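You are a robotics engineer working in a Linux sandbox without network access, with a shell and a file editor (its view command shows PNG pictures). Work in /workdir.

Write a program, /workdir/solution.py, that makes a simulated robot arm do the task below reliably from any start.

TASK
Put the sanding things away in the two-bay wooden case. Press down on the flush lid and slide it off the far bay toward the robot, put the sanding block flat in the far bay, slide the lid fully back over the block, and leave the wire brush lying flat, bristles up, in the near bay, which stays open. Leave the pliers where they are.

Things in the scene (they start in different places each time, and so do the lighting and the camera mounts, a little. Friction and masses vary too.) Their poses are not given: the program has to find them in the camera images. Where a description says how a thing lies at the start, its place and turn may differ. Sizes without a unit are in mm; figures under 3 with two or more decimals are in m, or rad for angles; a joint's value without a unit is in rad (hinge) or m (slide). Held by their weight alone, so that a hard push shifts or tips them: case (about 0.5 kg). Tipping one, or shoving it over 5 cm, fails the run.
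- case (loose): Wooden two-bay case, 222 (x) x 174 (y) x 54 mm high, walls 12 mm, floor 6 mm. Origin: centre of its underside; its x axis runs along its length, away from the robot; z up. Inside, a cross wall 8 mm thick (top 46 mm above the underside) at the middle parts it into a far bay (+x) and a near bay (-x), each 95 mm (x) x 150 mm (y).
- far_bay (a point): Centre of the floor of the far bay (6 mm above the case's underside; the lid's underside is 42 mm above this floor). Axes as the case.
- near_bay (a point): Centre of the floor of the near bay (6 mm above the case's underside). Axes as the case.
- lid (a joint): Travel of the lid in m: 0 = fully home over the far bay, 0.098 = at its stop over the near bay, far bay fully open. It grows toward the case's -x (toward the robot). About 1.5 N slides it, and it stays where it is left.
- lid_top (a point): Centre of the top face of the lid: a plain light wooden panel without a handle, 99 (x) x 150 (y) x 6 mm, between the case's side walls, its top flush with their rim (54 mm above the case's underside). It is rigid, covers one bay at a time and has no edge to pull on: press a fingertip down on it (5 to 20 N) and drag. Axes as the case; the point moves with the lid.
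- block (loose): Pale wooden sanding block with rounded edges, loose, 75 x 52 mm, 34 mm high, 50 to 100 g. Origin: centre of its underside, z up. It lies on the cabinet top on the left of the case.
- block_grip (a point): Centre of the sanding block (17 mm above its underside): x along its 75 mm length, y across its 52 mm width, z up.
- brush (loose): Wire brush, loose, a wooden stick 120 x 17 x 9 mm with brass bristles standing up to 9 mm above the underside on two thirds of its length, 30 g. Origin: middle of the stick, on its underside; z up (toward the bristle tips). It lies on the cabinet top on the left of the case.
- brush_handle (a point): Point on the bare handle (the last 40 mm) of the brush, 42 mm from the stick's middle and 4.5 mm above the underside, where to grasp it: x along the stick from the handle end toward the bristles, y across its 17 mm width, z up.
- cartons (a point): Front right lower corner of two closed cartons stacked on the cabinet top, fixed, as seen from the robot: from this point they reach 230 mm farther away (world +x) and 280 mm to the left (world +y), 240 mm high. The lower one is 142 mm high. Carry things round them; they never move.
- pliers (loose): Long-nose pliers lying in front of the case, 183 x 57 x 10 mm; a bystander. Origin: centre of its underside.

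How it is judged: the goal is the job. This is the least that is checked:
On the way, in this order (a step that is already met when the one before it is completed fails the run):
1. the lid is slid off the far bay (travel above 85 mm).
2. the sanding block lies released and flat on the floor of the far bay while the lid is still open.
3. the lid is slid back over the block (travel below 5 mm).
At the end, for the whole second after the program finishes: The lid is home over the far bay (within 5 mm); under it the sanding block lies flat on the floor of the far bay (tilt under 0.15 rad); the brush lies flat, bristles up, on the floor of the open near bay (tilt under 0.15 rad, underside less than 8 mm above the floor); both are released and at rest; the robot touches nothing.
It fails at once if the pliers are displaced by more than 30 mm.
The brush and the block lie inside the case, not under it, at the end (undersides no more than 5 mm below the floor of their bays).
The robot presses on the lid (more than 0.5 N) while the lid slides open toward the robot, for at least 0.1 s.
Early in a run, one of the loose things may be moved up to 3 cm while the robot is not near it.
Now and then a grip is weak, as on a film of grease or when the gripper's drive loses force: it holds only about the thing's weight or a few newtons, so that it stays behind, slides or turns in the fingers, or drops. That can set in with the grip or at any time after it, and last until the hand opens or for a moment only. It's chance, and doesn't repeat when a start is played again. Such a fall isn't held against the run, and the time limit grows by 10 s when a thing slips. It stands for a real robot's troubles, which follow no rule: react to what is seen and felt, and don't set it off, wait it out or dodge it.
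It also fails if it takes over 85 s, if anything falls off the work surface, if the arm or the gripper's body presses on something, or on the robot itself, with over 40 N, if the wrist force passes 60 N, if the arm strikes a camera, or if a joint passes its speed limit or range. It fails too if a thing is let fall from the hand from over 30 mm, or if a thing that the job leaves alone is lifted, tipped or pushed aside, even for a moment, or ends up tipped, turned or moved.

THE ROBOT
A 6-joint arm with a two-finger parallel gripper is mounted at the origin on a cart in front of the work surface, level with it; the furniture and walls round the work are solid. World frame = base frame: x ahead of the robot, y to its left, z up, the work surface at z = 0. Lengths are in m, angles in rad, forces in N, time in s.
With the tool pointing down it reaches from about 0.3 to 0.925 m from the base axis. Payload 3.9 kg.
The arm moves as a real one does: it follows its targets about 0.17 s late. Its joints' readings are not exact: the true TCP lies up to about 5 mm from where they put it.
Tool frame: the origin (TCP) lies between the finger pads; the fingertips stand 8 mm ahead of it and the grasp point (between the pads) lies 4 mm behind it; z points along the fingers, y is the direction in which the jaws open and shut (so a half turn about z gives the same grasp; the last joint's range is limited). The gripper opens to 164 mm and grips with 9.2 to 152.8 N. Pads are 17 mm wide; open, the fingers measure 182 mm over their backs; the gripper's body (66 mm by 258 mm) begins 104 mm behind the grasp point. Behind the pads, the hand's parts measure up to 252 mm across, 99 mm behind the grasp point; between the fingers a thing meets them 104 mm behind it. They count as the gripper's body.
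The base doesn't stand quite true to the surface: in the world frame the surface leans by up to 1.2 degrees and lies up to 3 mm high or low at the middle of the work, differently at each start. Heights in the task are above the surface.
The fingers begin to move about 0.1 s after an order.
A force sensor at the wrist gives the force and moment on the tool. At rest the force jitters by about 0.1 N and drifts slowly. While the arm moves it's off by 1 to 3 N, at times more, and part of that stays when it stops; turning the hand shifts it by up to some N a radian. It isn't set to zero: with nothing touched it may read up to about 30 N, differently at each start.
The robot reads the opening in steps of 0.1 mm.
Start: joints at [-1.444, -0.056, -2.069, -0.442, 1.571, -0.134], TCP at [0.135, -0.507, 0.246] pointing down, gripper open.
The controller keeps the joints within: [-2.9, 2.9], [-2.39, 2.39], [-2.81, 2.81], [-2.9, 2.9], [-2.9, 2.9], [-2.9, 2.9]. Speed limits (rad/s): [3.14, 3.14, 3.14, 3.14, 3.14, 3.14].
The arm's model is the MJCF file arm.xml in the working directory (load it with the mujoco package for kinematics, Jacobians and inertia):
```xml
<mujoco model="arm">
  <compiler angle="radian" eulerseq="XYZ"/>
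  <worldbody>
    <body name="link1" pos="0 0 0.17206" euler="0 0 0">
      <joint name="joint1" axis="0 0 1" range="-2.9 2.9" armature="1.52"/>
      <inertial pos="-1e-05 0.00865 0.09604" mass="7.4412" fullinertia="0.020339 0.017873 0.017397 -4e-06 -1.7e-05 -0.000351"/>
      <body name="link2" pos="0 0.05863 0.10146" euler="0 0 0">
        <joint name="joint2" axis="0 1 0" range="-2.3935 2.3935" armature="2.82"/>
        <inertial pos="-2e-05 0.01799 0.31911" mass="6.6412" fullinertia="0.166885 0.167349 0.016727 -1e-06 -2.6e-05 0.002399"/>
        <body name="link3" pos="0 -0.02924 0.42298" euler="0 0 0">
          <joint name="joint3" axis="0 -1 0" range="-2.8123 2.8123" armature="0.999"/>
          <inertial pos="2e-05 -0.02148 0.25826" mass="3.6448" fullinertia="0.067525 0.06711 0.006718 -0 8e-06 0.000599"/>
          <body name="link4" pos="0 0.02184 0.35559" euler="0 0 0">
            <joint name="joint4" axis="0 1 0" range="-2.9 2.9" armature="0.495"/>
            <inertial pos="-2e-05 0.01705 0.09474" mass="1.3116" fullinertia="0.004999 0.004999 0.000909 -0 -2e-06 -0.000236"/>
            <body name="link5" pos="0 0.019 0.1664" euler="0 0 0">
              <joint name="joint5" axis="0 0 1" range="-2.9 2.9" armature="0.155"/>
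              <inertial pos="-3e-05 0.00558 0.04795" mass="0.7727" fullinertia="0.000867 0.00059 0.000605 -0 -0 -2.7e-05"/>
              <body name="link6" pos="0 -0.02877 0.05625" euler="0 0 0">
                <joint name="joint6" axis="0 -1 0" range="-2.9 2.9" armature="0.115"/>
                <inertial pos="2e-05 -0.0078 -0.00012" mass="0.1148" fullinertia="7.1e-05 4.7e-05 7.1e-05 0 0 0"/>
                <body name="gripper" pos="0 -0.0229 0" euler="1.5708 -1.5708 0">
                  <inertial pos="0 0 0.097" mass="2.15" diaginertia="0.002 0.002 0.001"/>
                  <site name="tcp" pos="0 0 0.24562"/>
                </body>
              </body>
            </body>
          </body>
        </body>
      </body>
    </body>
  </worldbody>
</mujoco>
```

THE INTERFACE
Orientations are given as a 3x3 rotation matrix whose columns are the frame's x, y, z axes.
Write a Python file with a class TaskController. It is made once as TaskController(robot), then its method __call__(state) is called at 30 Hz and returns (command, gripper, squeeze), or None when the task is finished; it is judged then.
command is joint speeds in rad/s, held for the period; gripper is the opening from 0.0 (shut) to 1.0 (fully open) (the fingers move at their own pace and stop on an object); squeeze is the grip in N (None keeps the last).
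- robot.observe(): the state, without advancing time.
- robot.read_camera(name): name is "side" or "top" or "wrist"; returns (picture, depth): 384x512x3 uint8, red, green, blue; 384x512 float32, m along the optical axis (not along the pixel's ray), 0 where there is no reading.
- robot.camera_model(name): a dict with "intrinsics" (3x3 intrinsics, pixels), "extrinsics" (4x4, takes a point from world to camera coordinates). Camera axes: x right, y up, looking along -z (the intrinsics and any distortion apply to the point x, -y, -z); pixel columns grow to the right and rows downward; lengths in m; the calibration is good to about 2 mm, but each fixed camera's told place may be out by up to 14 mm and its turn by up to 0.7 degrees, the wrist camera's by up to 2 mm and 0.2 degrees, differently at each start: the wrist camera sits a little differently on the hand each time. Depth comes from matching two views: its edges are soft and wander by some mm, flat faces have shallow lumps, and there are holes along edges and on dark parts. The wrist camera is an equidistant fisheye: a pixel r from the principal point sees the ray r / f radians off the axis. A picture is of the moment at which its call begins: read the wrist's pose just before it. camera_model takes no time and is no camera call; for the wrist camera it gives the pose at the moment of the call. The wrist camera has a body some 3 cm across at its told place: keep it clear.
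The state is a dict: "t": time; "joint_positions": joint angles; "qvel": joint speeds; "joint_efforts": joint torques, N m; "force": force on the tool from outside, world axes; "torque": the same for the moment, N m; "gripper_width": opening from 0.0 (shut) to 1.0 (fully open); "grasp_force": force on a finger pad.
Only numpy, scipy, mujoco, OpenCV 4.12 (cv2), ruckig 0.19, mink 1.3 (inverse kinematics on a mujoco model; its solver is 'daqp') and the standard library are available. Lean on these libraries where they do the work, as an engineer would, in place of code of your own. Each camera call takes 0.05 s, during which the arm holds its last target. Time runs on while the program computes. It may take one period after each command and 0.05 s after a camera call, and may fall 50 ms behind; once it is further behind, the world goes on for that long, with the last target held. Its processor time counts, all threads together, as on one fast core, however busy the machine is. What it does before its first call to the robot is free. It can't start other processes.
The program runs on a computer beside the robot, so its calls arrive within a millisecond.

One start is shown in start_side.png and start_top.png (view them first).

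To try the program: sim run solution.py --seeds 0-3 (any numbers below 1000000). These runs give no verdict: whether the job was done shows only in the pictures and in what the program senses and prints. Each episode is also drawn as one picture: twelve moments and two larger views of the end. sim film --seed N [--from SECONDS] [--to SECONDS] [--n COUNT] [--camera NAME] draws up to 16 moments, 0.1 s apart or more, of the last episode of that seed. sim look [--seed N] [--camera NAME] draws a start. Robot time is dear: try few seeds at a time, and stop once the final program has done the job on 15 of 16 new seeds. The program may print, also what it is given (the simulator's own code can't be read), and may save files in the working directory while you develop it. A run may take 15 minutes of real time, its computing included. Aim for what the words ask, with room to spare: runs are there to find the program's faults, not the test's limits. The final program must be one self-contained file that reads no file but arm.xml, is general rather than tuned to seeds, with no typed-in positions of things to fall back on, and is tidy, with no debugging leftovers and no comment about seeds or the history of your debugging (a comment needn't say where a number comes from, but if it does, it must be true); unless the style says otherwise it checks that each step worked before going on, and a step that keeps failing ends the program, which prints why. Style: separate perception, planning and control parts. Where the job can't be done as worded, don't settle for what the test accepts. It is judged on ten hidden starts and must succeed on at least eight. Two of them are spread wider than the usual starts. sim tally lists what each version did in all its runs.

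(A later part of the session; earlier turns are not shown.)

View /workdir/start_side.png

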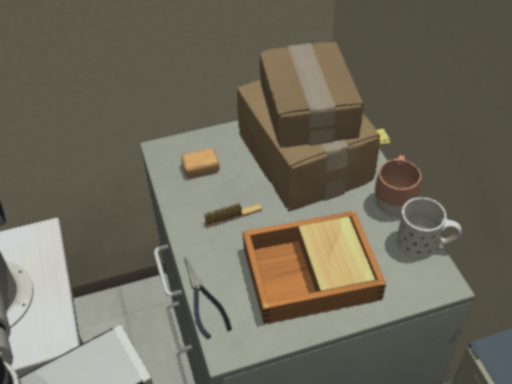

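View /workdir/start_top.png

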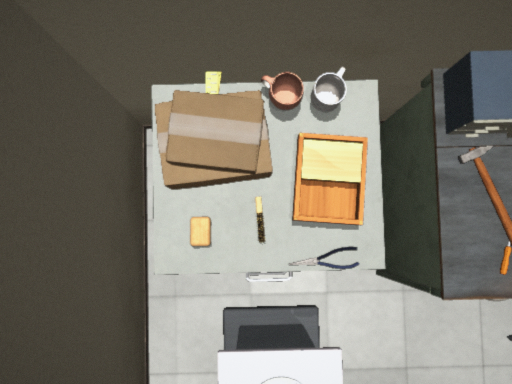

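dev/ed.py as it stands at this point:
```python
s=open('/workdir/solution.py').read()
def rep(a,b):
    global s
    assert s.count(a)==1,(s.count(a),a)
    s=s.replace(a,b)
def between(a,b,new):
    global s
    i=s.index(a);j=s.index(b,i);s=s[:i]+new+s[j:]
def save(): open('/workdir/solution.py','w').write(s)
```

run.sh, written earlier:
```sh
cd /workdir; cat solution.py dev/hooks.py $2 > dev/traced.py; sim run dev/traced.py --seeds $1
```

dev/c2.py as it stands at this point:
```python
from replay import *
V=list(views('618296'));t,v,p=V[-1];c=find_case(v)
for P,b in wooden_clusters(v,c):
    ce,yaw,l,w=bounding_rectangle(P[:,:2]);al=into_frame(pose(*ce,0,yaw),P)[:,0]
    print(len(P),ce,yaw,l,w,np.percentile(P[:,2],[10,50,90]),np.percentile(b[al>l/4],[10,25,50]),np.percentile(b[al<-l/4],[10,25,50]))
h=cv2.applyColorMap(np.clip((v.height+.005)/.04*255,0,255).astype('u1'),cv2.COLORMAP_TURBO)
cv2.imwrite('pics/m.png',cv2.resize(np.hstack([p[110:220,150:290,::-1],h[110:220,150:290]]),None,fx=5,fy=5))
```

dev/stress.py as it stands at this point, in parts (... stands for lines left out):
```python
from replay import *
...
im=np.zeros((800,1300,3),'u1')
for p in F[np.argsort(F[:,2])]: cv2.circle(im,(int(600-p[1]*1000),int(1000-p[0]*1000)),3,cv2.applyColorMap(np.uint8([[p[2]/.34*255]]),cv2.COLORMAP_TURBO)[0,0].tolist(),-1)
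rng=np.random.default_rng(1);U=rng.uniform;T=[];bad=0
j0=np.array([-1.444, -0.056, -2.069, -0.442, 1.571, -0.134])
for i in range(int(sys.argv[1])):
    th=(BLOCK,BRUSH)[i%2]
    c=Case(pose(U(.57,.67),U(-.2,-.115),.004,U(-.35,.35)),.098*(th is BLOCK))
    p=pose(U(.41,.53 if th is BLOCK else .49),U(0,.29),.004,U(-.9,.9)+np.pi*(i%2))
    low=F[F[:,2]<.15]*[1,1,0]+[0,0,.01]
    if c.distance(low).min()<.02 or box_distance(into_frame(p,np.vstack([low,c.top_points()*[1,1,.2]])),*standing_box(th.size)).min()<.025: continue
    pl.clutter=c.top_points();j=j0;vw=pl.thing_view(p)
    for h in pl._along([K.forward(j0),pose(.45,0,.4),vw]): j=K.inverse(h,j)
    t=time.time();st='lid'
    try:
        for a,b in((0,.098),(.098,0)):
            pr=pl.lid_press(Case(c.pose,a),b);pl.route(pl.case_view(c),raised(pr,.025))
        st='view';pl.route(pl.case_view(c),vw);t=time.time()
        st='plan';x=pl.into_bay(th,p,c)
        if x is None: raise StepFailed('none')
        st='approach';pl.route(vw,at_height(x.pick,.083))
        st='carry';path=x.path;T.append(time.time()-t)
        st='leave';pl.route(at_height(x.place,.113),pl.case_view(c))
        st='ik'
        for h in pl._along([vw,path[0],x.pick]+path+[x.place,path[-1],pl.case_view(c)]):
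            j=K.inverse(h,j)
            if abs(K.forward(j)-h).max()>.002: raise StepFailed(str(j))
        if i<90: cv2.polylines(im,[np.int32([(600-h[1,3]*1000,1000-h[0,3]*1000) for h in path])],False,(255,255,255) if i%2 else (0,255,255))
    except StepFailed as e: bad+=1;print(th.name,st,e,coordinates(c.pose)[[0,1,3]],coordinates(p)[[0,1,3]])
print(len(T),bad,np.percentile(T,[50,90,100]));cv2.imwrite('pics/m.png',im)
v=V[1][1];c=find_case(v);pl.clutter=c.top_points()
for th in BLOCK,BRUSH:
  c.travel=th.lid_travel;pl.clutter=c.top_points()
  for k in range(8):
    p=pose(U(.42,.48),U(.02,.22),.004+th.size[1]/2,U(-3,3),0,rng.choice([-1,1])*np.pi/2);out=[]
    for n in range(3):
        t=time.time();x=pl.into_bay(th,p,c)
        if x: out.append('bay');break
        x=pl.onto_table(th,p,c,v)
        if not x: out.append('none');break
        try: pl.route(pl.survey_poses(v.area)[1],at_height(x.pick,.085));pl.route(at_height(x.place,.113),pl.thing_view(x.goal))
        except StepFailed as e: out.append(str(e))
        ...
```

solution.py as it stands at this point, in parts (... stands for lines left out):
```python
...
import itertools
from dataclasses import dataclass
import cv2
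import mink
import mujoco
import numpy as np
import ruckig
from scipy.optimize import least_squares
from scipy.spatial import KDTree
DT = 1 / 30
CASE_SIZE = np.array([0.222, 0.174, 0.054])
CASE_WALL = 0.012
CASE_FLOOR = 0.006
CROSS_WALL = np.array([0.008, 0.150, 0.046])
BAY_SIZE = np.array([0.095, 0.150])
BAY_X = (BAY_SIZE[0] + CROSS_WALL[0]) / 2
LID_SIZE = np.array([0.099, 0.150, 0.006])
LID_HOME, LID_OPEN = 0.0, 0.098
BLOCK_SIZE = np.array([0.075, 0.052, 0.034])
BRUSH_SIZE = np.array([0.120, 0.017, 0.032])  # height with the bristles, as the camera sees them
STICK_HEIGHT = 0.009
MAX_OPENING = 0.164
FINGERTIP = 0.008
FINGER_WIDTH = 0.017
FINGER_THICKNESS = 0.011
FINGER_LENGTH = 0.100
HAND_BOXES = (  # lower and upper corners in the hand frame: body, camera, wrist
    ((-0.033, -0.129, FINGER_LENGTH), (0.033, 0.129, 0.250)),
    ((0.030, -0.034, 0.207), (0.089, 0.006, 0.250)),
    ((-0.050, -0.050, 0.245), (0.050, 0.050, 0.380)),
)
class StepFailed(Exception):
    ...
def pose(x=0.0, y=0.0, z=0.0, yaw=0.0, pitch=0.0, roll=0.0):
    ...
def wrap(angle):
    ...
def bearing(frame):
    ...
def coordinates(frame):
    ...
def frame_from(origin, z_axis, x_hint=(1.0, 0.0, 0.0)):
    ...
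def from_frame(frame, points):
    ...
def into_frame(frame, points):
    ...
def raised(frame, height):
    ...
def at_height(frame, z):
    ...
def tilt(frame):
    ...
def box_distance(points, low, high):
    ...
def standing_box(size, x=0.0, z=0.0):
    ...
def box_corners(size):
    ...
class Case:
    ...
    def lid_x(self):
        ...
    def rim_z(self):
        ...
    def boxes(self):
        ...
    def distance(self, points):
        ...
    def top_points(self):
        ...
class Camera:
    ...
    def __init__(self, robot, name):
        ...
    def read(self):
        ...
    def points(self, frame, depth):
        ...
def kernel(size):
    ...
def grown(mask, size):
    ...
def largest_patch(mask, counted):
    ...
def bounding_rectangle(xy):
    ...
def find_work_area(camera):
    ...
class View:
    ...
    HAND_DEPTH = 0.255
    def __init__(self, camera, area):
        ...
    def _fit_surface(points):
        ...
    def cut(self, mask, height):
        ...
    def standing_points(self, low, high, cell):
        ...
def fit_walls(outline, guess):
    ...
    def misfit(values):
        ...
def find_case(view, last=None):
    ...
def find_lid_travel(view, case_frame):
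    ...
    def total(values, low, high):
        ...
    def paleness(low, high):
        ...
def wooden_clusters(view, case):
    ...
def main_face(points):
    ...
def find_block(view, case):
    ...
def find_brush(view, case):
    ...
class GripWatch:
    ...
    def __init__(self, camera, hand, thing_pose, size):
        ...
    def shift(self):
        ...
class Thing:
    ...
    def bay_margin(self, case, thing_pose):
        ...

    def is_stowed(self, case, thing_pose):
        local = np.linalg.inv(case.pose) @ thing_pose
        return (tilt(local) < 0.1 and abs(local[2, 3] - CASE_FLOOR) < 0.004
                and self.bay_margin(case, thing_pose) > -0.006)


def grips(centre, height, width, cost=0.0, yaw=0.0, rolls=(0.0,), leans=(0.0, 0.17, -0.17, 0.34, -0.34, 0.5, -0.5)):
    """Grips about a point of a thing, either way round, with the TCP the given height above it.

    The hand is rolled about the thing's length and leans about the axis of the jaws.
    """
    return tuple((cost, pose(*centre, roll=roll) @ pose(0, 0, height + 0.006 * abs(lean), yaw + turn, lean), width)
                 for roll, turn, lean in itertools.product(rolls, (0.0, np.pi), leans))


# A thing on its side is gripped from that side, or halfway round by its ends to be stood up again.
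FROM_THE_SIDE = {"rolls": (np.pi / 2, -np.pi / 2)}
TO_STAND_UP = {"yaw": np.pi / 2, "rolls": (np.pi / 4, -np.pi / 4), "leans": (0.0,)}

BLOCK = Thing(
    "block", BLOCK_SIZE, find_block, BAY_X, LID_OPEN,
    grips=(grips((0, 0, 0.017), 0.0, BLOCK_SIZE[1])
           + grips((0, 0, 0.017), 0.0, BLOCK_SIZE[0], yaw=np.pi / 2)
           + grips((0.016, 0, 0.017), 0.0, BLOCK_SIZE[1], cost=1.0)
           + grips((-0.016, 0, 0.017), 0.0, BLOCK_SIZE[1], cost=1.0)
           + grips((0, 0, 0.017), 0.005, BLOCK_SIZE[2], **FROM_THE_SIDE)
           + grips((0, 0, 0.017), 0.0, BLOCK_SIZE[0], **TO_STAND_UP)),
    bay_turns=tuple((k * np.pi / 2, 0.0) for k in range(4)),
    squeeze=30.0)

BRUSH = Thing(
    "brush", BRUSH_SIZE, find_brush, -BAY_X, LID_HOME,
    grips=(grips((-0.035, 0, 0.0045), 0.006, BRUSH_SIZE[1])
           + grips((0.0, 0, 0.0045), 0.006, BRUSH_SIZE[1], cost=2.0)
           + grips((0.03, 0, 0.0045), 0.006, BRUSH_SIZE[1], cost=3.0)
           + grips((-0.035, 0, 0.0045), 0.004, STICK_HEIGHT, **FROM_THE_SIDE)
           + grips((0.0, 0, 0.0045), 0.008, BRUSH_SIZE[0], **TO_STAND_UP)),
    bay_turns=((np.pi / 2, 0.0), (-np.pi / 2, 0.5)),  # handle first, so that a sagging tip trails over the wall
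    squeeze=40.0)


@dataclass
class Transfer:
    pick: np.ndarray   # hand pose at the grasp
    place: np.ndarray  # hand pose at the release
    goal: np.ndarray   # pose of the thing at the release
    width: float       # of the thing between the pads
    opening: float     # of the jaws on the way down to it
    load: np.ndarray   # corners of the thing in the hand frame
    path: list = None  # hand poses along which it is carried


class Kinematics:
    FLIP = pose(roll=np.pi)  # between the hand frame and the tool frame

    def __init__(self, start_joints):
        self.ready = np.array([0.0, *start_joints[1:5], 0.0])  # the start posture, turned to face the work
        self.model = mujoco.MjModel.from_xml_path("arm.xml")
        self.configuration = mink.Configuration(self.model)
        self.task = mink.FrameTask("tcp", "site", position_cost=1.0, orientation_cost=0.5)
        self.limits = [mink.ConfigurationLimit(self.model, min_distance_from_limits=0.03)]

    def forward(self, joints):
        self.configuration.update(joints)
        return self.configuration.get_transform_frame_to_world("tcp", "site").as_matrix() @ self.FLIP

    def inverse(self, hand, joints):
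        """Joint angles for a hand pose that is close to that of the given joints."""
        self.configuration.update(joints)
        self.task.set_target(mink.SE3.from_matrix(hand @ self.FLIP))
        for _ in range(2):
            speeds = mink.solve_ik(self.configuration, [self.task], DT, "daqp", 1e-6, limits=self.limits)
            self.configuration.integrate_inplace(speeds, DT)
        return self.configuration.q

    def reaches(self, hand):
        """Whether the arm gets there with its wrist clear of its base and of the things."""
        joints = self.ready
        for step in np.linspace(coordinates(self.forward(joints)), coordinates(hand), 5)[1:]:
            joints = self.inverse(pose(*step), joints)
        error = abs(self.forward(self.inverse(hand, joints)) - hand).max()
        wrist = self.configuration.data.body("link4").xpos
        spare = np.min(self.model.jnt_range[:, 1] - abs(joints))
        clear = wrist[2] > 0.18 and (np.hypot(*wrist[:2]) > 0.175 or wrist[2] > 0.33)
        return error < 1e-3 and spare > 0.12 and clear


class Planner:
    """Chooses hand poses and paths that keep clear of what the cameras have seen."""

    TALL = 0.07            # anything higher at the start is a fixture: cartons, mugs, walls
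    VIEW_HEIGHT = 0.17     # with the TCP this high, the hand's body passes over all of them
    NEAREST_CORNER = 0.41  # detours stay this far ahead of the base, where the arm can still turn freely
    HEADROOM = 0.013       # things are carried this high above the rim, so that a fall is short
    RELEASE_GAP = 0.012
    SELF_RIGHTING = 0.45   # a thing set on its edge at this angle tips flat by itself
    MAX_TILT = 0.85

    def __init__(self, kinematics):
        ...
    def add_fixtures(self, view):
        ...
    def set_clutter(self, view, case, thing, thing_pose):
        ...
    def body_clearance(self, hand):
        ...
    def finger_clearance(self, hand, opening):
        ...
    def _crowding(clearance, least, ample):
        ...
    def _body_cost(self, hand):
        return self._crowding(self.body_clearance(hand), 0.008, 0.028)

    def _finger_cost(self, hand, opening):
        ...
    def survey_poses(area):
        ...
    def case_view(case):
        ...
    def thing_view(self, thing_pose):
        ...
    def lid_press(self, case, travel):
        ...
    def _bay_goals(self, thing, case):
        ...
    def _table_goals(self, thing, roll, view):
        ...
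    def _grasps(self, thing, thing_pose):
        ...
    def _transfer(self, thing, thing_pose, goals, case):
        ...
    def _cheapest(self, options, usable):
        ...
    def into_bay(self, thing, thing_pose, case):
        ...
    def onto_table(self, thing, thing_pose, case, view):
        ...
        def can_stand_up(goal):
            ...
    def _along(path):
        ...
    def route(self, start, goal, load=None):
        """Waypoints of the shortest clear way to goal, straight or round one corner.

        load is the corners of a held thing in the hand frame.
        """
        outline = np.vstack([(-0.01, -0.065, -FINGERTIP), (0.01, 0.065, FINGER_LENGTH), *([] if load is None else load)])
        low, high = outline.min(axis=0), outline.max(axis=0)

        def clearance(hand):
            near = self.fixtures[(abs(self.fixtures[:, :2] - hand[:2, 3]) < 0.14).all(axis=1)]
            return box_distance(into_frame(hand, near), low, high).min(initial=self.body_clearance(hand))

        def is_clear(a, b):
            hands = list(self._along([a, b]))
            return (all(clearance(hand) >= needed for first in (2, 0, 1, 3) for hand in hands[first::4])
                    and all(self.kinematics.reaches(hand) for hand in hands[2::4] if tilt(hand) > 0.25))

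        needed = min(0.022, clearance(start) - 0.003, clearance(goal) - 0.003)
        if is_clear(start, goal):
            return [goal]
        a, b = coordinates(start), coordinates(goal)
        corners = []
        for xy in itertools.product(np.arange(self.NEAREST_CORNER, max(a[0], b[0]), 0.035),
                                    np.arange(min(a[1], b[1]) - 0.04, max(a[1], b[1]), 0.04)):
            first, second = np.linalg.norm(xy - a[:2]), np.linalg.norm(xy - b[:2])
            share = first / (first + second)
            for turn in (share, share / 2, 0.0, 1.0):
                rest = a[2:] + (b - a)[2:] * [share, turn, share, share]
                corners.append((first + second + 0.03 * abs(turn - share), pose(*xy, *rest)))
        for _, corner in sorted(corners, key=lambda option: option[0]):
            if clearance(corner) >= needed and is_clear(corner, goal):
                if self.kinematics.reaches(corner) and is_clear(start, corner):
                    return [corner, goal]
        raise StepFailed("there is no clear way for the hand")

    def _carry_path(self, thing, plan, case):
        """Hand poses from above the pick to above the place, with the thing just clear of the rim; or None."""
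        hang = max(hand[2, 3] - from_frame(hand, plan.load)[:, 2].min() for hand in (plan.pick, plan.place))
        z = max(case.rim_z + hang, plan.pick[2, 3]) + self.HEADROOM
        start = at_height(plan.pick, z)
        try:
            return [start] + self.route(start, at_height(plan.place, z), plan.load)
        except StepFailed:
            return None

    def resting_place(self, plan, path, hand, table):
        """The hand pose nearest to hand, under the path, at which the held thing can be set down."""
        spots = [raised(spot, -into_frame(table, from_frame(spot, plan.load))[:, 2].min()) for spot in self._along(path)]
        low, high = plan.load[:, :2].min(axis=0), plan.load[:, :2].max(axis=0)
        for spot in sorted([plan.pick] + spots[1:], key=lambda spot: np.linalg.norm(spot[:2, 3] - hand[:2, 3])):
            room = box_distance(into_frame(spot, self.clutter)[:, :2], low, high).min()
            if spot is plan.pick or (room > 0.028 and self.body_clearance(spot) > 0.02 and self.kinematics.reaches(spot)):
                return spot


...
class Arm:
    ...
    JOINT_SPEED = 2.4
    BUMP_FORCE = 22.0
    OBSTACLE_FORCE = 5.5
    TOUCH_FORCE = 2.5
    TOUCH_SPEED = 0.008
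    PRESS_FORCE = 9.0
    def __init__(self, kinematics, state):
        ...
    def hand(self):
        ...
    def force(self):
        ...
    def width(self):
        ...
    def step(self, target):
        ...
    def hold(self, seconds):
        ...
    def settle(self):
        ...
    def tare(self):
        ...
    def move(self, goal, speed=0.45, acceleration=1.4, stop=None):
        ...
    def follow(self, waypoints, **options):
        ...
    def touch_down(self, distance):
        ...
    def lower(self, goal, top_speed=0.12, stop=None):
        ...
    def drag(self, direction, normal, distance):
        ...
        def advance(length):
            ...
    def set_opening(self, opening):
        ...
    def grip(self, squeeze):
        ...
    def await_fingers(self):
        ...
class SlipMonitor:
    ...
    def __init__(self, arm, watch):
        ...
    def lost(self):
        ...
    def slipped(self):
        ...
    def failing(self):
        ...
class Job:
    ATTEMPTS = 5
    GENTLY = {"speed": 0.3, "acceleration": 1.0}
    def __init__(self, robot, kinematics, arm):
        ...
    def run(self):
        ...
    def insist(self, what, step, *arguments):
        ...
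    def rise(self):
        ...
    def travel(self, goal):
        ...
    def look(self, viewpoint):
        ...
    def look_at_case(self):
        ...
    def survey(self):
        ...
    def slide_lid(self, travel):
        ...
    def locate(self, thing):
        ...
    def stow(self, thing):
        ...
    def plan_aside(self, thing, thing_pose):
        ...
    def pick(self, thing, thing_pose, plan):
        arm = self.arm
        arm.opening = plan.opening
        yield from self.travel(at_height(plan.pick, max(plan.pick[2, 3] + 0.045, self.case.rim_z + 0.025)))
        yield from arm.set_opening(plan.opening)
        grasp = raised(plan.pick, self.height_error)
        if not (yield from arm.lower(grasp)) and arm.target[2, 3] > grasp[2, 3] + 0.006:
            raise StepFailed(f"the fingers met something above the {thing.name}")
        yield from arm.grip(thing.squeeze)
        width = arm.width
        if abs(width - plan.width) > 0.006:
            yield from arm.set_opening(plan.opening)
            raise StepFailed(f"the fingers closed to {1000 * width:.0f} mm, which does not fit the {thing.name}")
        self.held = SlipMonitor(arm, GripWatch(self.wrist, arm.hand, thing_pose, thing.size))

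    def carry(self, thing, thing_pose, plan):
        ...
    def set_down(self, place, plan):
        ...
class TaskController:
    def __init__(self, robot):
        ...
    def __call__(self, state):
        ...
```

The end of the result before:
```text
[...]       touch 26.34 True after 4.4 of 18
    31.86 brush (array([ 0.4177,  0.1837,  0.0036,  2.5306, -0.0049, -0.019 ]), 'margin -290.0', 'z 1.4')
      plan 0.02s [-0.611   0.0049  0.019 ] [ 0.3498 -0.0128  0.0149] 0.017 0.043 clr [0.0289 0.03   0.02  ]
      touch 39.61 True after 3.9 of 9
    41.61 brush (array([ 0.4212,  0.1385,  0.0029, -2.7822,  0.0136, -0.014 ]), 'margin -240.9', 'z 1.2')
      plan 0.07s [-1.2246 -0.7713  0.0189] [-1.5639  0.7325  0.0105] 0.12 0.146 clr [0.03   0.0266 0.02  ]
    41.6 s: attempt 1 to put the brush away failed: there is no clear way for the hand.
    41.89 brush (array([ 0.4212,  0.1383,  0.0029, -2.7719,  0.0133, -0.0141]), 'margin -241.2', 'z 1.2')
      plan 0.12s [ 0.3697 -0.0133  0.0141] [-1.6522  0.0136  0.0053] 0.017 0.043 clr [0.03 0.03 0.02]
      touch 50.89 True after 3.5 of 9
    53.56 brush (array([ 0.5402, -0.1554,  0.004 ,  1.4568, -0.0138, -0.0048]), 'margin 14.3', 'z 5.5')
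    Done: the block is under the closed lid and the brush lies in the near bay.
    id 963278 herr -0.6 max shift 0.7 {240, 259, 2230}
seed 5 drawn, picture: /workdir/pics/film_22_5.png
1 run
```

```bash
cd /workdir/dev; python - <<'E'
from ed import *
rep('''        arm.opening = plan.opening
''','''        arm.opening = plan.opening
        if tilt(plan.pick) > 0.6:  # turn first: the wrist cannot lean this far in every direction
            x, y, _, yaw, _, _ = coordinates(plan.pick)
            yield from self.travel(pose(x, y, Planner.VIEW_HEIGHT, yaw))
''')
save()
E
cd ..; cat >> dev/side.py <<'E'
def _run(s):
    yield from s.survey(); yield from s.insist('o',s.slide_lid,LID_OPEN); yield from s.insist('b',s.stow,BLOCK); yield from s.insist('c',s.slide_lid,LID_HOME)
    yield from s.insist('brush',s.stow,BRUSH); print('ok')
E
bash dev/run.sh 5 dev/side.py | grep -v ' case ' | sed '4,12d'
```

```text
seed 5: stopped at 85.00 s: out of time (85.0 s, 0.25 s of it while the program computed)
  peaks (forces smoothed over 0.04 s; joint_speed as a share of its limit): {'wrist_N': 23.82, 'joint_speed': 0.7}
  printed:
      plan 0.02s [-0.618   0.005   0.0193] [ 0.3498 -0.013   0.015 ] 0.017 0.043 clr [0.0285 0.03   0.02  ]
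      touch 39.67 True after 4.1 of 9
    41.7 brush (array([ 0.422 ,  0.1378,  0.0031, -2.7643,  0.0134, -0.0138]), 'margin -241.5', 'z 1.5')
      plan 0.09s [-1.2065 -0.7715  0.0187] [-1.5643  0.7324  0.0099] 0.12 0.146 clr [0.03   0.0265 0.02  ]
      touch 53.99 True after 7.5 of 9
    54.9 s: attempt 1 to put the brush away failed: the grip on the brush is weak.
    57.36 brush (array([ 0.4377,  0.1285,  0.0103,  3.1525,  0.0078, -1.5882]), 'margin -204.9', 'z 8.7')
      plan 0.04s [ 1.5898 -0.8027 -0.0112] [ 2.0896  0.3255 -0.0146] 0.12 0.146 clr [0.0251 0.03   0.02  ]
      touch 70.42 True after 2.4 of 9
    73.22 brush (array([ 0.4383,  0.1247,  0.0025, -2.6266,  0.0151, -0.0115]), 'margin -236.3', 'z 1.0')
      plan 0.12s [ 0.515  -0.0151  0.0115] [-1.6503  0.0136  0.0054] 0.017 0.043 clr [0.03 0.03 0.02]
      touch 82.48 True after 3.6 of 9
seed 5 drawn, picture: /workdir/pics/film_23_5.png
1 run
```

```bash
cd /workdir; awk 'length>120{print FILENAME":"NR": "length}' solution.py; python -m pyflakes solution.py 2>&1 | head; sed -n '/^# -* control/,$p' solution.py
```

```text
solution.py:731: 121
solution.py:773: 121
solution.py:777: 122
# ----------------------------------------------------------------- control

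class Arm:
    """Motion primitives. Each is a generator that yields the joint speeds of one period."""

    JOINT_SPEED = 2.4
    BUMP_FORCE = 22.0
    OBSTACLE_FORCE = 5.5
    TOUCH_FORCE = 2.5
    TOUCH_SPEED = 0.008
    PRESS_FORCE = 9.0

    def __init__(self, kinematics, state):
        self.kinematics = kinematics
        self.state = state
        self.joints = np.array(state["joint_positions"])
        self.target = kinematics.forward(self.joints)
        self.opening, self.squeeze = MAX_OPENING, 20.0
        self.bias = np.array(state["force"])

    @property
    def hand(self):
        return self.kinematics.forward(self.state["joint_positions"])

    @property
    def force(self):
        return self.state["force"] - self.bias

    @property
    def width(self):
        return self.state["gripper_width"] * MAX_OPENING

    def step(self, target):
        speeds = (self.kinematics.inverse(target, self.joints) - self.joints) / DT
        speeds /= max(1.0, abs(speeds).max() / self.JOINT_SPEED)
        self.joints = self.joints + speeds * DT
        self.target = target
        return speeds

    def hold(self, seconds):
        for _ in range(round(seconds / DT)):
            yield self.step(self.target)

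    def settle(self):
        """Wait until the arm has caught up with its target."""
        for _ in range(24):
            yield self.step(self.target)
            if abs(self.state["qvel"]).max() < 0.012:
                return

    def tare(self):
        """Zero the force reading; the hand must touch nothing."""
        yield from self.settle()
        readings = []
        for _ in range(3):
            yield self.step(self.target)
            readings.append(self.state["force"])
        self.bias = np.mean(readings, axis=0)

    def move(self, goal, speed=0.45, acceleration=1.4, stop=None):
        """Move in a straight line. Brakes and returns False if stop() comes true."""
        request, output = ruckig.InputParameter(6), ruckig.OutputParameter(6)
        request.current_position = coordinates(self.target).round(7).tolist()
        request.target_position = coordinates(goal).round(7).tolist()
        scale = np.array([1, 1, 1, 4, 2, 2])
        request.max_velocity = (speed * scale).tolist()
        request.max_acceleration = (acceleration * scale).tolist()
        request.max_jerk = (10 * acceleration * scale).tolist()
        request.synchronization = ruckig.Synchronization.Phase
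        generator, result, arrives = ruckig.Ruckig(6, DT), ruckig.Result.Working, True
        limit = max(self.BUMP_FORCE, np.linalg.norm(self.force) + 8)
        while result == ruckig.Result.Working:
            result = generator.update(request, output)
            output.pass_to_input(request)
            yield self.step(pose(*output.new_position))
            if np.linalg.norm(self.force) > limit:
                self.target = self.hand
                yield from self.hold(0.4)
                raise StepFailed("the hand ran into something")
            if arrives and stop is not None and stop():
                request.control_interface = ruckig.ControlInterface.Velocity
                arrives = False
        return arrives

    def follow(self, waypoints, **options):
        for waypoint in waypoints:
            if not (yield from self.move(waypoint, **options)):
                return False
        return True

    def touch_down(self, distance):
        """Go down until the hand feels a support, and rest on it. Returns whether it did."""
        yield from self.tare()
        offset = self.target[2, 3] - self.hand[2, 3]
        lowest = self.target[2, 3] - distance
        for _ in range(round((distance / self.TOUCH_SPEED + 0.25) / DT)):
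            yield self.step(at_height(self.target, max(self.target[2, 3] - self.TOUCH_SPEED * DT, lowest)))
            if self.force[2] > self.TOUCH_FORCE:
                yield self.step(at_height(self.target, self.hand[2, 3] + offset))
                return True
        return False

    def lower(self, goal, top_speed=0.12, stop=None):
        """Move down to goal, slowly at the end. Returns False if it meets something or stop() comes true."""
        yield from self.settle()
        free, speed = self.force[2], 0.0
        for _ in range(150):
            left = self.target[2, 3] - goal[2, 3]
            speed = min(speed + 0.8 * DT, top_speed, max(5 * left, self.TOUCH_SPEED), left / DT)
            yield self.step(raised(goal, left - speed * DT))
            if self.force[2] - free > self.OBSTACLE_FORCE or (stop is not None and stop()):
                self.target = at_height(goal, self.hand[2, 3] + 0.001)
                yield from self.hold(0.2)
                return False
            if left < 1e-6 and abs(self.state["qvel"]).max() < 0.012:
                break
        return True

    def drag(self, direction, normal, distance):
        """Press on a surface and slide along it, until a stop is felt near distance or just past it."""
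        sideways = np.cross(normal, direction)

        def advance(length):
            lift = np.clip(0.0003 * (self.force @ normal - self.PRESS_FORCE), -0.004, 0.004)
            give = 0.0004 * (self.force @ sideways)
            return self.step(pose(*(direction * length + (normal * lift + sideways * give) * DT)) @ self.target)

        self.target = raised(self.target, -0.0006)
        for tick in range(45):
            yield advance(0.0)
            if tick > 5 and self.force @ normal > 0.8 * self.PRESS_FORCE:
                break
        start, sent, speed, resistance = self.hand[:3, 3], 0.0, 0.0, []
        while sent < distance + 0.007:
            speed = min(speed + 0.3 * DT, 0.08, max(0.012, 4 * (distance - 0.002 - sent)))
            sent += speed * DT
            yield advance(speed * DT)
            resistance.append(-self.force @ direction)
            left = distance - (self.hand[:3, 3] - start) @ direction
            excess = np.mean(resistance[-2:]) - np.median(resistance)
            if left < -0.001 or excess > (2.5 if left < 0.003 else 8.0):
                break
        yield advance((self.hand[:3, 3] - self.target[:3, 3]) @ direction)

    def set_opening(self, opening):
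        """Order an opening and wait until the fingers have it."""
        self.opening = opening
        for _ in range(45):
            if abs(self.width - opening) < 0.002:
                return
            yield self.step(self.target)

    def grip(self, squeeze):
        """Shut the fingers on what is between them."""
        self.opening, self.squeeze = 0.0, squeeze
        yield from self.hold(0.15)
        yield from self.await_fingers()

    def await_fingers(self):
        """Wait until the fingers have stopped moving."""
        widths = []
        while len(widths) < 5 or (np.ptp(widths[-5:]) > 0.0003 and len(widths) < 45):
            yield self.step(self.target)
            widths.append(self.width)


class SlipMonitor:
    """Watches a held thing through the fingers and, a few times a second, the wrist camera."""

    def __init__(self, arm, watch):
        self.arm, self.watch = arm, watch
        self.width = arm.width
        self.next_picture = arm.state["t"]
        self.shifted = False

    def lost(self):
        return self.arm.width < 0.4 * self.width

    def slipped(self):
        if not self.shifted and self.arm.state["t"] >= self.next_picture:
            self.next_picture = self.arm.state["t"] + 0.3
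            self.shifted = self.watch.shift() > 0.003
        return self.shifted or abs(self.arm.width - self.width) > 0.004

    def failing(self):
        return self.arm.state["grasp_force"] < 0.25 * self.arm.squeeze or self.slipped()


# --------------------------------------------------------------------- job

class Job:
    ATTEMPTS = 5
    GENTLY = {"speed": 0.3, "acceleration": 1.0}

    def __init__(self, robot, kinematics, arm):
        self.arm = arm
        self.planner = Planner(kinematics)
        self.top, self.wrist = Camera(robot, "top"), Camera(robot, "wrist")
        self.area = self.view = self.case = None
        self.last_seen = {}
        self.held = None  # the monitor of the thing in the fingers
        self.height_error = 0.0  # felt height less seen height, from touching the lid

    def run(self):
        try:
            yield from self.insist("survey the cabinet top", self.survey)
            yield from self.insist("open the lid", self.slide_lid, LID_OPEN)
            yield from self.insist("put the block away", self.stow, BLOCK)
            yield from self.insist("close the lid", self.slide_lid, LID_HOME)
            yield from self.insist("put the brush away", self.stow, BRUSH)
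            yield from self.insist("leave the lid closed", self.slide_lid, LID_HOME)
            print("Done: the block is under the closed lid and the brush lies in the near bay.")
        except StepFailed as failure:
            print(f"Stopped: {failure}.")

    def insist(self, what, step, *arguments):
        for attempt in range(1, self.ATTEMPTS + 1):
            try:
                return (yield from step(*arguments))
            except StepFailed as failure:
                reason = str(failure)
                print(f"{self.arm.state['t']:.1f} s: attempt {attempt} to {what} failed: {reason}.")
                if self.held is not None and not self.held.lost():
                    break  # starting again would drop the thing
                self.held = None
                yield from self.rise()
        raise StepFailed(f"could not {what}: {reason}")

    def rise(self):
        """Bring the fingertips straight up, clear of the case and of anything on it."""
        z = CASE_SIZE[2] + BLOCK_SIZE[2] + 0.025
        if self.arm.target[2, 3] < z:
            yield from self.arm.move(at_height(self.arm.target, z))

    def travel(self, goal):
        yield from self.arm.follow(self.planner.route(self.arm.target, goal))

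    def look(self, viewpoint):
        if abs(viewpoint - self.arm.target).max() > 0.01:
            yield from self.travel(viewpoint)
        yield from self.arm.tare()
        self.view = View(self.wrist, self.area)

    def look_at_case(self):
        for _ in range(2):
            before = self.case
            yield from self.look(self.planner.case_view(before))
            self.case = find_case(self.view, before)
            if np.linalg.norm(self.case.pose[:2, 3] - before.pose[:2, 3]) < 0.012:
                return

    def survey(self):
        if self.area is None:
            self.area = find_work_area(self.top)
        self.arm.opening = 0.0
        for viewpoint in self.planner.survey_poses(self.area):
            yield from self.look(viewpoint)
            self.planner.add_fixtures(self.view)
        self.case = find_case(self.view)
        self.last_seen = {thing.name: thing.find(self.view, self.case) for thing in (BLOCK, BRUSH)}

    def slide_lid(self, travel):
        tolerance = 0.003 if travel == LID_HOME else 0.004
        yield from self.look_at_case()
        stroke = self.case.travel - travel
        if abs(stroke) < tolerance:
            return
        press = self.planner.lid_press(self.case, travel)
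        self.arm.opening = 0.0
        yield from self.travel(raised(press, 0.025))
        yield from self.arm.set_opening(0.0)
        yield from self.arm.lower(raised(press, self.height_error + 0.005))
        if not (yield from self.arm.touch_down(0.018)) or abs(self.arm.target[2, 3] - press[2, 3]) > 0.013:
            raise StepFailed("the fingertips did not meet the lid at its height")
        self.height_error = self.arm.target[2, 3] - press[2, 3]
        yield from self.arm.drag(np.sign(stroke) * self.case.pose[:3, 0], self.case.pose[:3, 2], abs(stroke))
        yield from self.arm.move(raised(self.arm.target, 0.025))
        yield from self.look_at_case()
        if abs(self.case.travel - travel) >= tolerance:
            raise StepFailed(f"the lid stands at {1000 * self.case.travel:.0f} mm")

    def locate(self, thing):
        """Measure the thing from straight above, searching the work area for it if need be."""
        for _ in range(2):
            if self.last_seen[thing.name] is None:
                yield from self.look(self.planner.survey_poses(self.area)[1])
                self.case = find_case(self.view, self.case)
                self.last_seen[thing.name] = thing.find(self.view, self.case)
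            if self.last_seen[thing.name] is None:
                break
            if self.case.distance(self.last_seen[thing.name][:3, 3]) < 0.03:
                yield from self.look_at_case()  # the thing may have knocked the case or its lid
            yield from self.look(self.planner.thing_view(self.last_seen[thing.name]))
            found = self.last_seen[thing.name] = thing.find(self.view, self.case)
            if found is not None:
                return found
        raise StepFailed(f"the {thing.name} is not to be seen")

    def stow(self, thing):
        """Put the thing in its bay, by way of the cabinet top if it lies badly."""
        for _ in range(self.ATTEMPTS):
            self.arm.opening = thing.size[1] + 0.026
            thing_pose = yield from self.locate(thing)
            bay_open = abs(self.case.travel - thing.lid_travel) < 0.007
            top = from_frame(thing_pose, box_corners(thing.size))[:, 2].max()
            if not bay_open and top < self.case.rim_z - LID_SIZE[2]:  # a fall has knocked the lid
                yield from self.slide_lid(thing.lid_travel)
                continue
            if thing.is_stowed(self.case, thing_pose):
                break
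            self.planner.set_clutter(self.view, self.case, thing, thing_pose)
            direct = bay_open and self.planner.into_bay(thing, thing_pose, self.case)
            plan = direct or (yield from self.plan_aside(thing, thing_pose))
            yield from self.pick(thing, thing_pose, plan)
            self.last_seen[thing.name] = plan.goal
            yield from self.carry(thing, thing_pose, plan)
            if direct:
                break
        yield from self.look_at_case()
        found = self.last_seen[thing.name] = thing.find(self.view, self.case)
        if found is None or not thing.is_stowed(self.case, found):
            raise StepFailed(f"the {thing.name} does not lie flat in its bay")

    def plan_aside(self, thing, thing_pose):
        """Look over the whole cabinet top for a place from which the thing is better to grasp."""
        yield from self.look(self.planner.survey_poses(self.area)[1])
        self.planner.set_clutter(self.view, self.case, thing, thing_pose)
        plan = self.planner.onto_table(thing, thing_pose, self.case, self.view)
        if plan is None:
            raise StepFailed(f"the {thing.name} lies so that no grasp has room")
        yield from self.travel(self.planner.thing_view(thing_pose))
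        return plan

    def pick(self, thing, thing_pose, plan):
        arm = self.arm
        arm.opening = plan.opening
        if tilt(plan.pick) > 0.6:  # turn first: the wrist cannot lean this far in every direction
            x, y, _, yaw, _, _ = coordinates(plan.pick)
            yield from self.travel(pose(x, y, Planner.VIEW_HEIGHT, yaw))
        yield from self.travel(at_height(plan.pick, max(plan.pick[2, 3] + 0.045, self.case.rim_z + 0.025)))
        yield from arm.set_opening(plan.opening)
        grasp = raised(plan.pick, self.height_error)
        if not (yield from arm.lower(grasp)) and arm.target[2, 3] > grasp[2, 3] + 0.006:
            raise StepFailed(f"the fingers met something above the {thing.name}")
        yield from arm.grip(thing.squeeze)
        width = arm.width
        if abs(width - plan.width) > 0.006:
            yield from arm.set_opening(plan.opening)
            raise StepFailed(f"the fingers closed to {1000 * width:.0f} mm, which does not fit the {thing.name}")
        self.held = SlipMonitor(arm, GripWatch(self.wrist, arm.hand, thing_pose, thing.size))

    def carry(self, thing, thing_pose, plan):
        """Take the gripped thing along the path to its place or, in case of trouble, to the nearest safe spot."""
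        arm, held = self.arm, self.held
        path = [raised(hand, self.height_error) for hand in plan.path]
        try:
            if not (yield from arm.follow(path, stop=held.failing, **self.GENTLY)):
                raise StepFailed(f"the grip on the {thing.name} is weak")
        except StepFailed as trouble:
            yield from arm.await_fingers()
            in_hand = np.linalg.inv(plan.pick) @ thing_pose
            if held.lost():
                self.last_seen[thing.name] = at_height(arm.target @ in_hand, thing_pose[2, 3])
                raise StepFailed(f"the {thing.name} slipped out of the fingers") from trouble
            centre = into_frame(self.case.pose, (arm.target @ in_hand)[:3, 3])
            if (abs(centre[:2]) > CASE_SIZE[:2] / 2).any() or arm.target[2, 3] < path[0][2, 3] - 0.005:
                spot = self.planner.resting_place(plan, path, arm.target, self.view.frame)
                self.last_seen[thing.name] = spot @ in_hand
                yield from self.set_down(spot, plan)
                raise
            print(f"{arm.state['t']:.1f} s: over the case, {trouble}; going on to the goal.")
        yield from self.set_down(plan.place, plan)

    def set_down(self, place, plan):
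        """Bring the held thing over place, lower it until it is felt to stand, let go of it and rise."""
        arm, held = self.arm, self.held
        if abs(at_height(place, arm.target[2, 3]) - arm.target).max() > 0.001:
            start = arm.target
            if held.slipped() and np.linalg.norm(place[:2, 3] - start[:2, 3]) > 0.02:
                start = raised(start, 0.012)  # it may hang lower than it did
            path = [start] + self.planner.route(start, at_height(place, start[2, 3]), plan.load)
            yield from arm.follow(path, stop=held.lost, **self.GENTLY)
        if not held.lost():
            if held.slipped():
                arm.squeeze = 15.0  # lets the support turn the thing flat again between the pads
            z = min(place[2, 3] + self.height_error + 0.003, arm.target[2, 3])
            yield from arm.lower(at_height(place, z), 0.05 if held.slipped() else 0.12, stop=held.lost)
        if not held.lost():
            if not (yield from arm.touch_down(0.009)):
                print(f"{arm.state['t']:.1f} s: no support was felt where one was seen.")
        if not held.lost():
            yield from arm.set_opening(max(plan.width, arm.width) + Planner.RELEASE_GAP)
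        self.held = None
        yield from self.rise()


class TaskController:
    def __init__(self, robot):
        cv2.setNumThreads(1)
        state = robot.observe()
        kinematics = Kinematics(state["joint_positions"])
        self.arm = Arm(kinematics, state)
        self.steps = Job(robot, kinematics, self.arm).run()

    def __call__(self, state):
        self.arm.state = state
        speeds = next(self.steps, None)
        if speeds is None:
            return None
        return speeds, self.arm.opening / MAX_OPENING, self.arm.squeeze
```

```bash
cd /workdir/dev; python - <<'E'
from ed import *
between('''        if not held.lost():
            if held.slipped():
                arm.squeeze''','''        self.held = None
        yield from self.rise()


class''','''        z = place[2, 3] + self.height_error + 0.003
        while not held.lost():
            if held.slipped():
                arm.squeeze = 15.0  # lets the support turn the thing flat again between the pads
            speed = 0.05 if held.slipped() else 0.12
            yield from arm.lower(at_height(place, min(z, arm.target[2, 3])), speed, stop=held.lost)
            if held.lost():
                break
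            felt = yield from arm.touch_down(0.009)
            if felt or arm.target[2, 3] < z - 0.005:  # a weak grip slides on without passing on any force
                yield from arm.set_opening(max(plan.width, arm.width) + Planner.RELEASE_GAP)
                break
''')
rep('''        outline = np.vstack([(-0.01, -0.065, -FINGERTIP), (0.01, 0.065, FINGER_LENGTH), *([] if load is None else load)])
''','''        fingers = np.array([(-0.01, -0.065, -FINGERTIP), (0.01, 0.065, FINGER_LENGTH)])
        outline = fingers if load is None else np.vstack([fingers, load])
''')
rep('''        spots = [raised(spot, -into_frame(table, from_frame(spot, plan.load))[:, 2].min()) for spot in self._along(path)]
''','''        spots = [raised(spot, -into_frame(table, from_frame(spot, plan.load))[:, 2].min())
                 for spot in self._along(path)]
''')
rep('''            if spot is plan.pick or (room > 0.028 and self.body_clearance(spot) > 0.02 and self.kinematics.reaches(spot)):
''','''            free = room > 0.028 and self.body_clearance(spot) > 0.02
            if spot is plan.pick or (free and self.kinematics.reaches(spot)):
''')
rep('''class Job:
''','''class Job:
    """The steps of the task, as generators of joint speeds."""

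''')
rep('''    def insist(self, what, step, *arguments):
''','''    def insist(self, what, step, *arguments):
        """Run a step, again if it fails, and give up if it keeps failing."""
''')
rep('''    def slide_lid(self, travel):
''','''    def slide_lid(self, travel):
        """Press on the lid and drag it to travel, unless it is there already."""
''')
rep('''    def pick(self, thing, thing_pose, plan):
''','''    def pick(self, thing, thing_pose, plan):
        """Go down to the thing, grip it and check its width between the pads."""
''')
rep('''if (yield from''','''if (yield from''') if 0 else None
save()
E
cd ..; cat > dev/ends.py <<'E'
import sys,cv2,glob,os,numpy as np
ims=[]
for s in sys.argv[1:]:
    i=cv2.imread(max(glob.glob(f'pics/film_*_{s}.png'),key=os.path.getmtime))
    a=np.vstack([i[0:225,0:300],i[450:675,900:1200]]);b=np.vstack([i[225:450,600:900],i[225:450,900:1200]])
    ims.append(cv2.putText(np.hstack([a,b,cv2.resize(i[715:940,200:380],None,fx=2,fy=2)]),s,(610,30),0,1,(0,255,255),2))
cv2.imwrite('pics/m.png',np.vstack([np.hstack(ims[k:k+2]) for k in range(0,len(ims),2)]))
E
sim run solution.py --seeds 1001-1004; python dev/ends.py 1001 1002 1003 1004
```

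View /workdir/pics/m.png

```text
seed 1001: ran (46.9 s, 0.38 s of it while the program computed)
  peaks (forces smoothed over 0.04 s; joint_speed as a share of its limit): {'wrist_N': 11.34, 'joint_speed': 0.69}
  printed:
    Done: the block is under the closed lid and the brush lies in the near bay.
seed 1002: ran (46.62 s, 0.23 s of it while the program computed)
  peaks (forces smoothed over 0.04 s; joint_speed as a share of its limit): {'wrist_N': 12.2, 'joint_speed': 0.55}
  printed:
    Done: the block is under the closed lid and the brush lies in the near bay.
seed 1003: stopped at 38.90 s: the arm or the gripper's body pressed on something with over 40 N (gripper body/arm wrist3 on filing_top_c1) (38.9 s, 0.43 s of it while the program computed)
  peaks (forces smoothed over 0.04 s; joint_speed as a share of its limit): {'wrist_N': 48.35, 'joint_speed': 0.76}
seed 1004: ran (46.19 s, 0.29 s of it while the program computed)
  peaks (forces smoothed over 0.04 s; joint_speed as a share of its limit): {'wrist_N': 11.28, 'joint_speed': 0.76}
  printed:
    Done: the block is under the closed lid and the brush lies in the near bay.
seed 1001 drawn, picture: /workdir/pics/film_27_1001.png
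seed 1002 drawn, picture: /workdir/pics/film_27_1002.png
seed 1003 drawn, picture: /workdir/pics/film_27_1003.png
seed 1004 drawn, picture: /workdir/pics/film_27_1004.png
4 run
```

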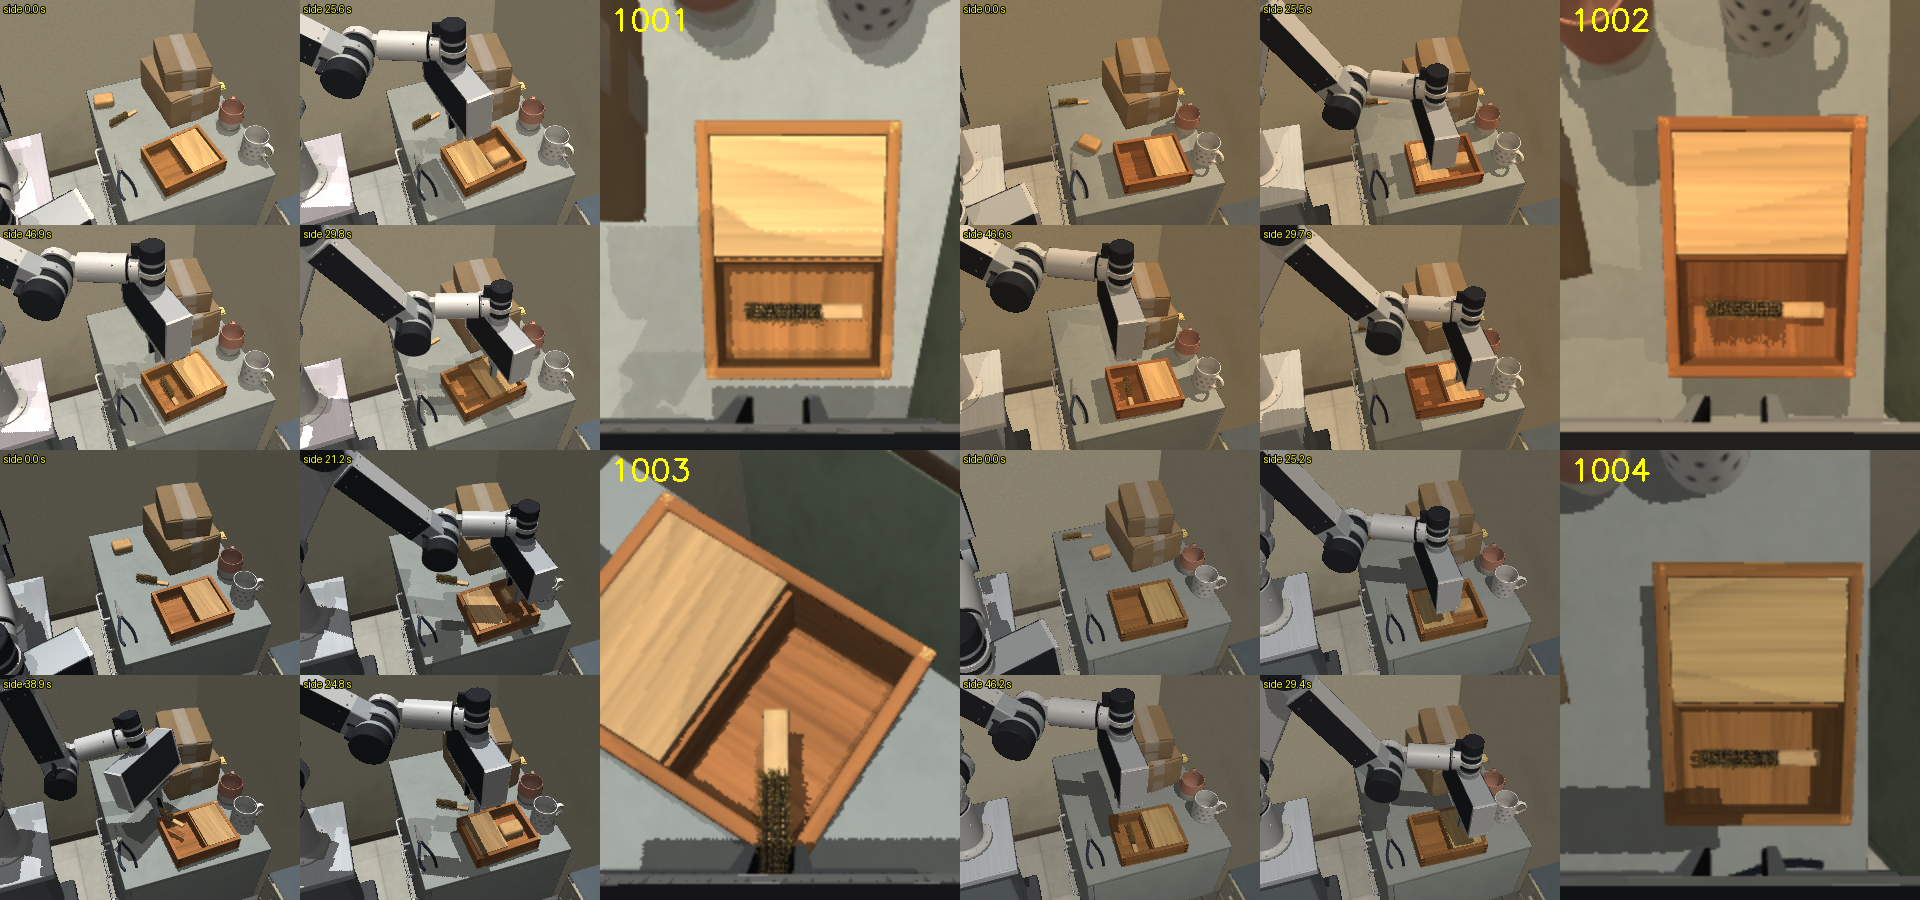

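```bash
cd /workdir; cat >> dev/hooks.py <<'E'
_ro=Planner.route
def _ro2(s,a,b,l=None):
    r=_ro(s,a,b,l);c=[s.body_clearance(h) for h in s._along([a]+r)]
    if min(c)<.02: print('  tight route',_t(),np.round(np.array(c)*1e3),[coordinates(h) for h in [a]+r])
    return r
Planner.route=_ro2
E
bash dev/run.sh 1003
```

```text
seed 1003: stopped at 39.10 s: the arm or the gripper's body pressed on something with over 40 N (gripper body/arm wrist3 on filing_top_c1) (39.1 s, 0.33 s of it while the program computed)
  peaks (forces smoothed over 0.04 s; joint_speed as a share of its limit): {'wrist_N': 47.53, 'joint_speed': 0.76}
  printed:
    3.17 case [ 0.6319 -0.1615  0.0073  0.0698] lid 2.6
    3.17 block (array([ 0.4653,  0.2029,  0.0079,  0.1112, -0.0076,  0.0078]), 'margin -327.7', 'z -1.4')
    3.17 brush (array([ 0.5265,  0.0071,  0.0073,  2.6651,  0.002 , -0.0107]), 'margin -138.9', 'z -0.7')
    4.54 case [ 0.6317 -0.1656  0.0057  0.0744] lid 5.1
      touch 8.09 True after 10.0 of 18
    12.49 case [ 0.6305 -0.1658  0.0056  0.0738] lid 96.9
    14.14 block (array([ 0.4658,  0.2054,  0.0075,  0.0662, -0.0067,  0.0111]), 'margin -333.6', 'z 0.5')
      plan 0.33s [ 0.0662 -0.0067  0.0111] [ 0.0738 -0.0068  0.006 ] 0.052 0.078 clr [0.03 0.03 0.02]
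      touch 23.06 True after 4.4 of 9
    25.12 case [ 0.6303 -0.1657  0.0056  0.0734] lid 97.2
    25.12 block (array([ 0.6818, -0.1625,  0.0111,  0.0761, -0.0065,  0.0059]), 'margin 9.8', 'z 5.1')
    25.31 case [ 0.6304 -0.1657  0.0057  0.0744] lid 97.4
      touch 28.23 True after 4.5 of 18
    32.42 case [ 0.6323 -0.1656  0.0057  0.0714] lid -0.2
    33.71 brush (array([ 0.5262,  0.0073,  0.0058,  2.6449,  0.002 , -0.0106]), 'margin -144.5', 'z -0.3')
      tight route 33.71 [30. 30. 27. 16.  8.  0.  8.  8.  8.  5.  1. -3.  4. 14. 21. 30. 30. 30. 30.] [array([ 0.4997,  0.0215,  0.0858, -0.5005, -0.342 ,  0.0113]), array([ 0.515 , -0.0595,  0.0858, -0.7238, -0.3385,  0.0093]), array([ 0.5787, -0.1395,  0.0858, -1.5016, -0.3343,  0.0069])]
      plan 0.08s [-0.5005 -0.342   0.0113] [-1.5016 -0.3343  0.0069] 0.017 0.043 clr [0.027 0.03  0.02 ]
seed 1003 drawn, picture: /workdir/pics/film_28_1003.png
1 run
```

```bash
cd /workdir/dev; python - <<'E'
from ed import *
between('''        fingers = np.array([(-0.01''','''        if is_clear(start, goal):''','''        boxes = [((-0.01, -0.055, -FINGERTIP), (0.01, 0.055, FINGER_LENGTH))]
        if load is not None:
            boxes.append((load.min(axis=0), load.max(axis=0)))

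        def clearances(hand):
            """Of the hand's body, and of the fingers with their load."""
            near = into_frame(hand, self.fixtures[(abs(self.fixtures[:, :2] - hand[:2, 3]) < 0.14).all(axis=1)])
            below = min(box_distance(near, *box).min(initial=0.03) for box in boxes)
            return np.array([self.body_clearance(hand), below])

        def fits(hand):
            return (clearances(hand) >= needed).all()

        def is_clear(a, b):
            hands = list(self._along([a, b]))[1:]
            return (all(fits(hand) for first in (2, 0, 1, 3) for hand in hands[first::4])
                    and all(self.kinematics.reaches(hand) for hand in hands[1::4] if tilt(hand) > 0.25))

        needed = np.clip(np.minimum(clearances(start), clearances(goal)) - 0.003, self.LEAST_CLEARANCE, 0.022)
''')
rep('if clearance(corner) >= needed and is_clear','if fits(corner) and is_clear')
rep('''    MAX_TILT = 0.85
''','''    LEAST_CLEARANCE = 0.012
    MAX_TILT = 0.85
''')
rep('self.body_clearance(hand), 0.008, 0.028)','self.body_clearance(hand), self.LEAST_CLEARANCE, 0.028)')
rep('''        start = at_height(plan.pick, z)
        try:
            return [start] + self.route(start, at_height(plan.place, z), plan.load)
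''','''        start, end = at_height(plan.pick, z), at_height(plan.place, z)
        lifts = itertools.chain(self._along([plan.pick, start]), self._along([plan.place, end]))
        if min(map(self.body_clearance, lifts)) < self.LEAST_CLEARANCE:
            return None
        try:
            return [start] + self.route(start, end, plan.load)
''')
save()
E
cd ..; python - <<'E'
s=open('dev/stress.py').read()
s=s.replace("U(.41,.53 if th is BLOCK else .49),U(0,.29)","U(.41,.55),U(-.03,.29)").replace("bad=0","bad=0;M=[];G=[]")
s=s.replace("        st='ik'\n","""        st='ik'
        pre=at_height(x.pick,.083);up=at_height(x.place,.113)
        m=min(map(pl.body_clearance,pl._along([vw]+pl.route(vw,pre)+[x.pick]+path+[x.place,up]+pl.route(up,pl.case_view(c)))));M.append(m)
        if i%2:G.append(round(into_frame(p,x.pick[:3,3])[0],3))
""").replace("print(len(T),bad,","print(np.percentile(M,[0,2,10,50]),np.unique(G,return_counts=True));print(len(T),bad,")
open('dev/stress.py','w').write(s)
E
OMP_NUM_THREADS=1 python dev/stress.py 700 | grep -v '^b.... \['
```

```text
6141
brush plan none [ 0.5874 -0.1588 -0.0866] [0.4972 0.1295 2.3081]
brush approach there is no clear way for the hand [ 0.572  -0.186  -0.1323] [ 0.4845  0.0862 -2.4528]
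brush plan none [ 0.5721 -0.1609  0.1284] [0.5153 0.021  2.2546]
brush plan none [ 0.5863 -0.1373  0.1421] [0.518  0.0407 2.3635]
block plan none [ 0.5879 -0.1161  0.0562] [ 0.519   0.0933 -0.5744]
brush plan none [ 0.5766 -0.1386 -0.2078] [ 0.5363  0.2862 -2.3323]
brush plan none [ 0.6014 -0.183  -0.0197] [ 0.5138  0.2669 -2.3067]
block plan none [ 0.6004 -0.1849  0.263 ] [ 0.5048  0.1543 -0.7737]
brush plan none [ 0.6293 -0.1774  0.3362] [0.5141 0.2834 3.3397]
block plan none [ 0.5959 -0.1422 -0.302 ] [ 0.4969  0.1367 -0.8137]
[0.0126 0.0157 0.022  0.0258] (array([-0.035,  0.   ,  0.03 ]), array([143,  11,   9]))
349 10 [0.203  0.4511 3.1496]
```

```bash
cd /workdir/dev; python - <<'E'
from ed import *
rep('''def grips(centre, height, width, cost=0.0, yaw=0.0, rolls=(0.0,), leans=(0.0, 0.17, -0.17, 0.34, -0.34, 0.5, -0.5)):''','''LEANS = tuple(np.linspace(-0.66, 0.66, 9))


def grips(centre, height, width, cost=0.0, yaw=0.0, rolls=(0.0,), leans=LEANS):''')
rep('grips((0.016, 0, 0.017), 0.0,','grips((0.02, 0, 0.017), 0.003,')
rep('grips((-0.016, 0, 0.017), 0.0,','grips((-0.02, 0, 0.017), 0.003,')
save()
E
cd ..; sed -i "s/x=pl.into_bay(th,p,c)$/x=pl.into_bay(th,p,c) or (tilt(p)<1 and (print('aside',end=' ') or pl.onto_table(th,p,c,V[1][1]))) or None/" dev/stress.py; OMP_NUM_THREADS=1 python dev/stress.py 700 | grep -v '^b.... \['
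```

```text
6141
aside aside brush plan none [ 0.5721 -0.1609  0.1284] [0.5153 0.021  2.2546]
aside aside aside brush plan none [ 0.5766 -0.1386 -0.2078] [ 0.5363  0.2862 -2.3323]
aside brush plan none [ 0.6014 -0.183  -0.0197] [ 0.5138  0.2669 -2.3067]
aside aside aside [0.0121 0.0151 0.022  0.0257] (array([-0.035,  0.   ,  0.03 ]), array([144,  13,  10]))
356 3 [0.2305 0.5008 8.7399]
```

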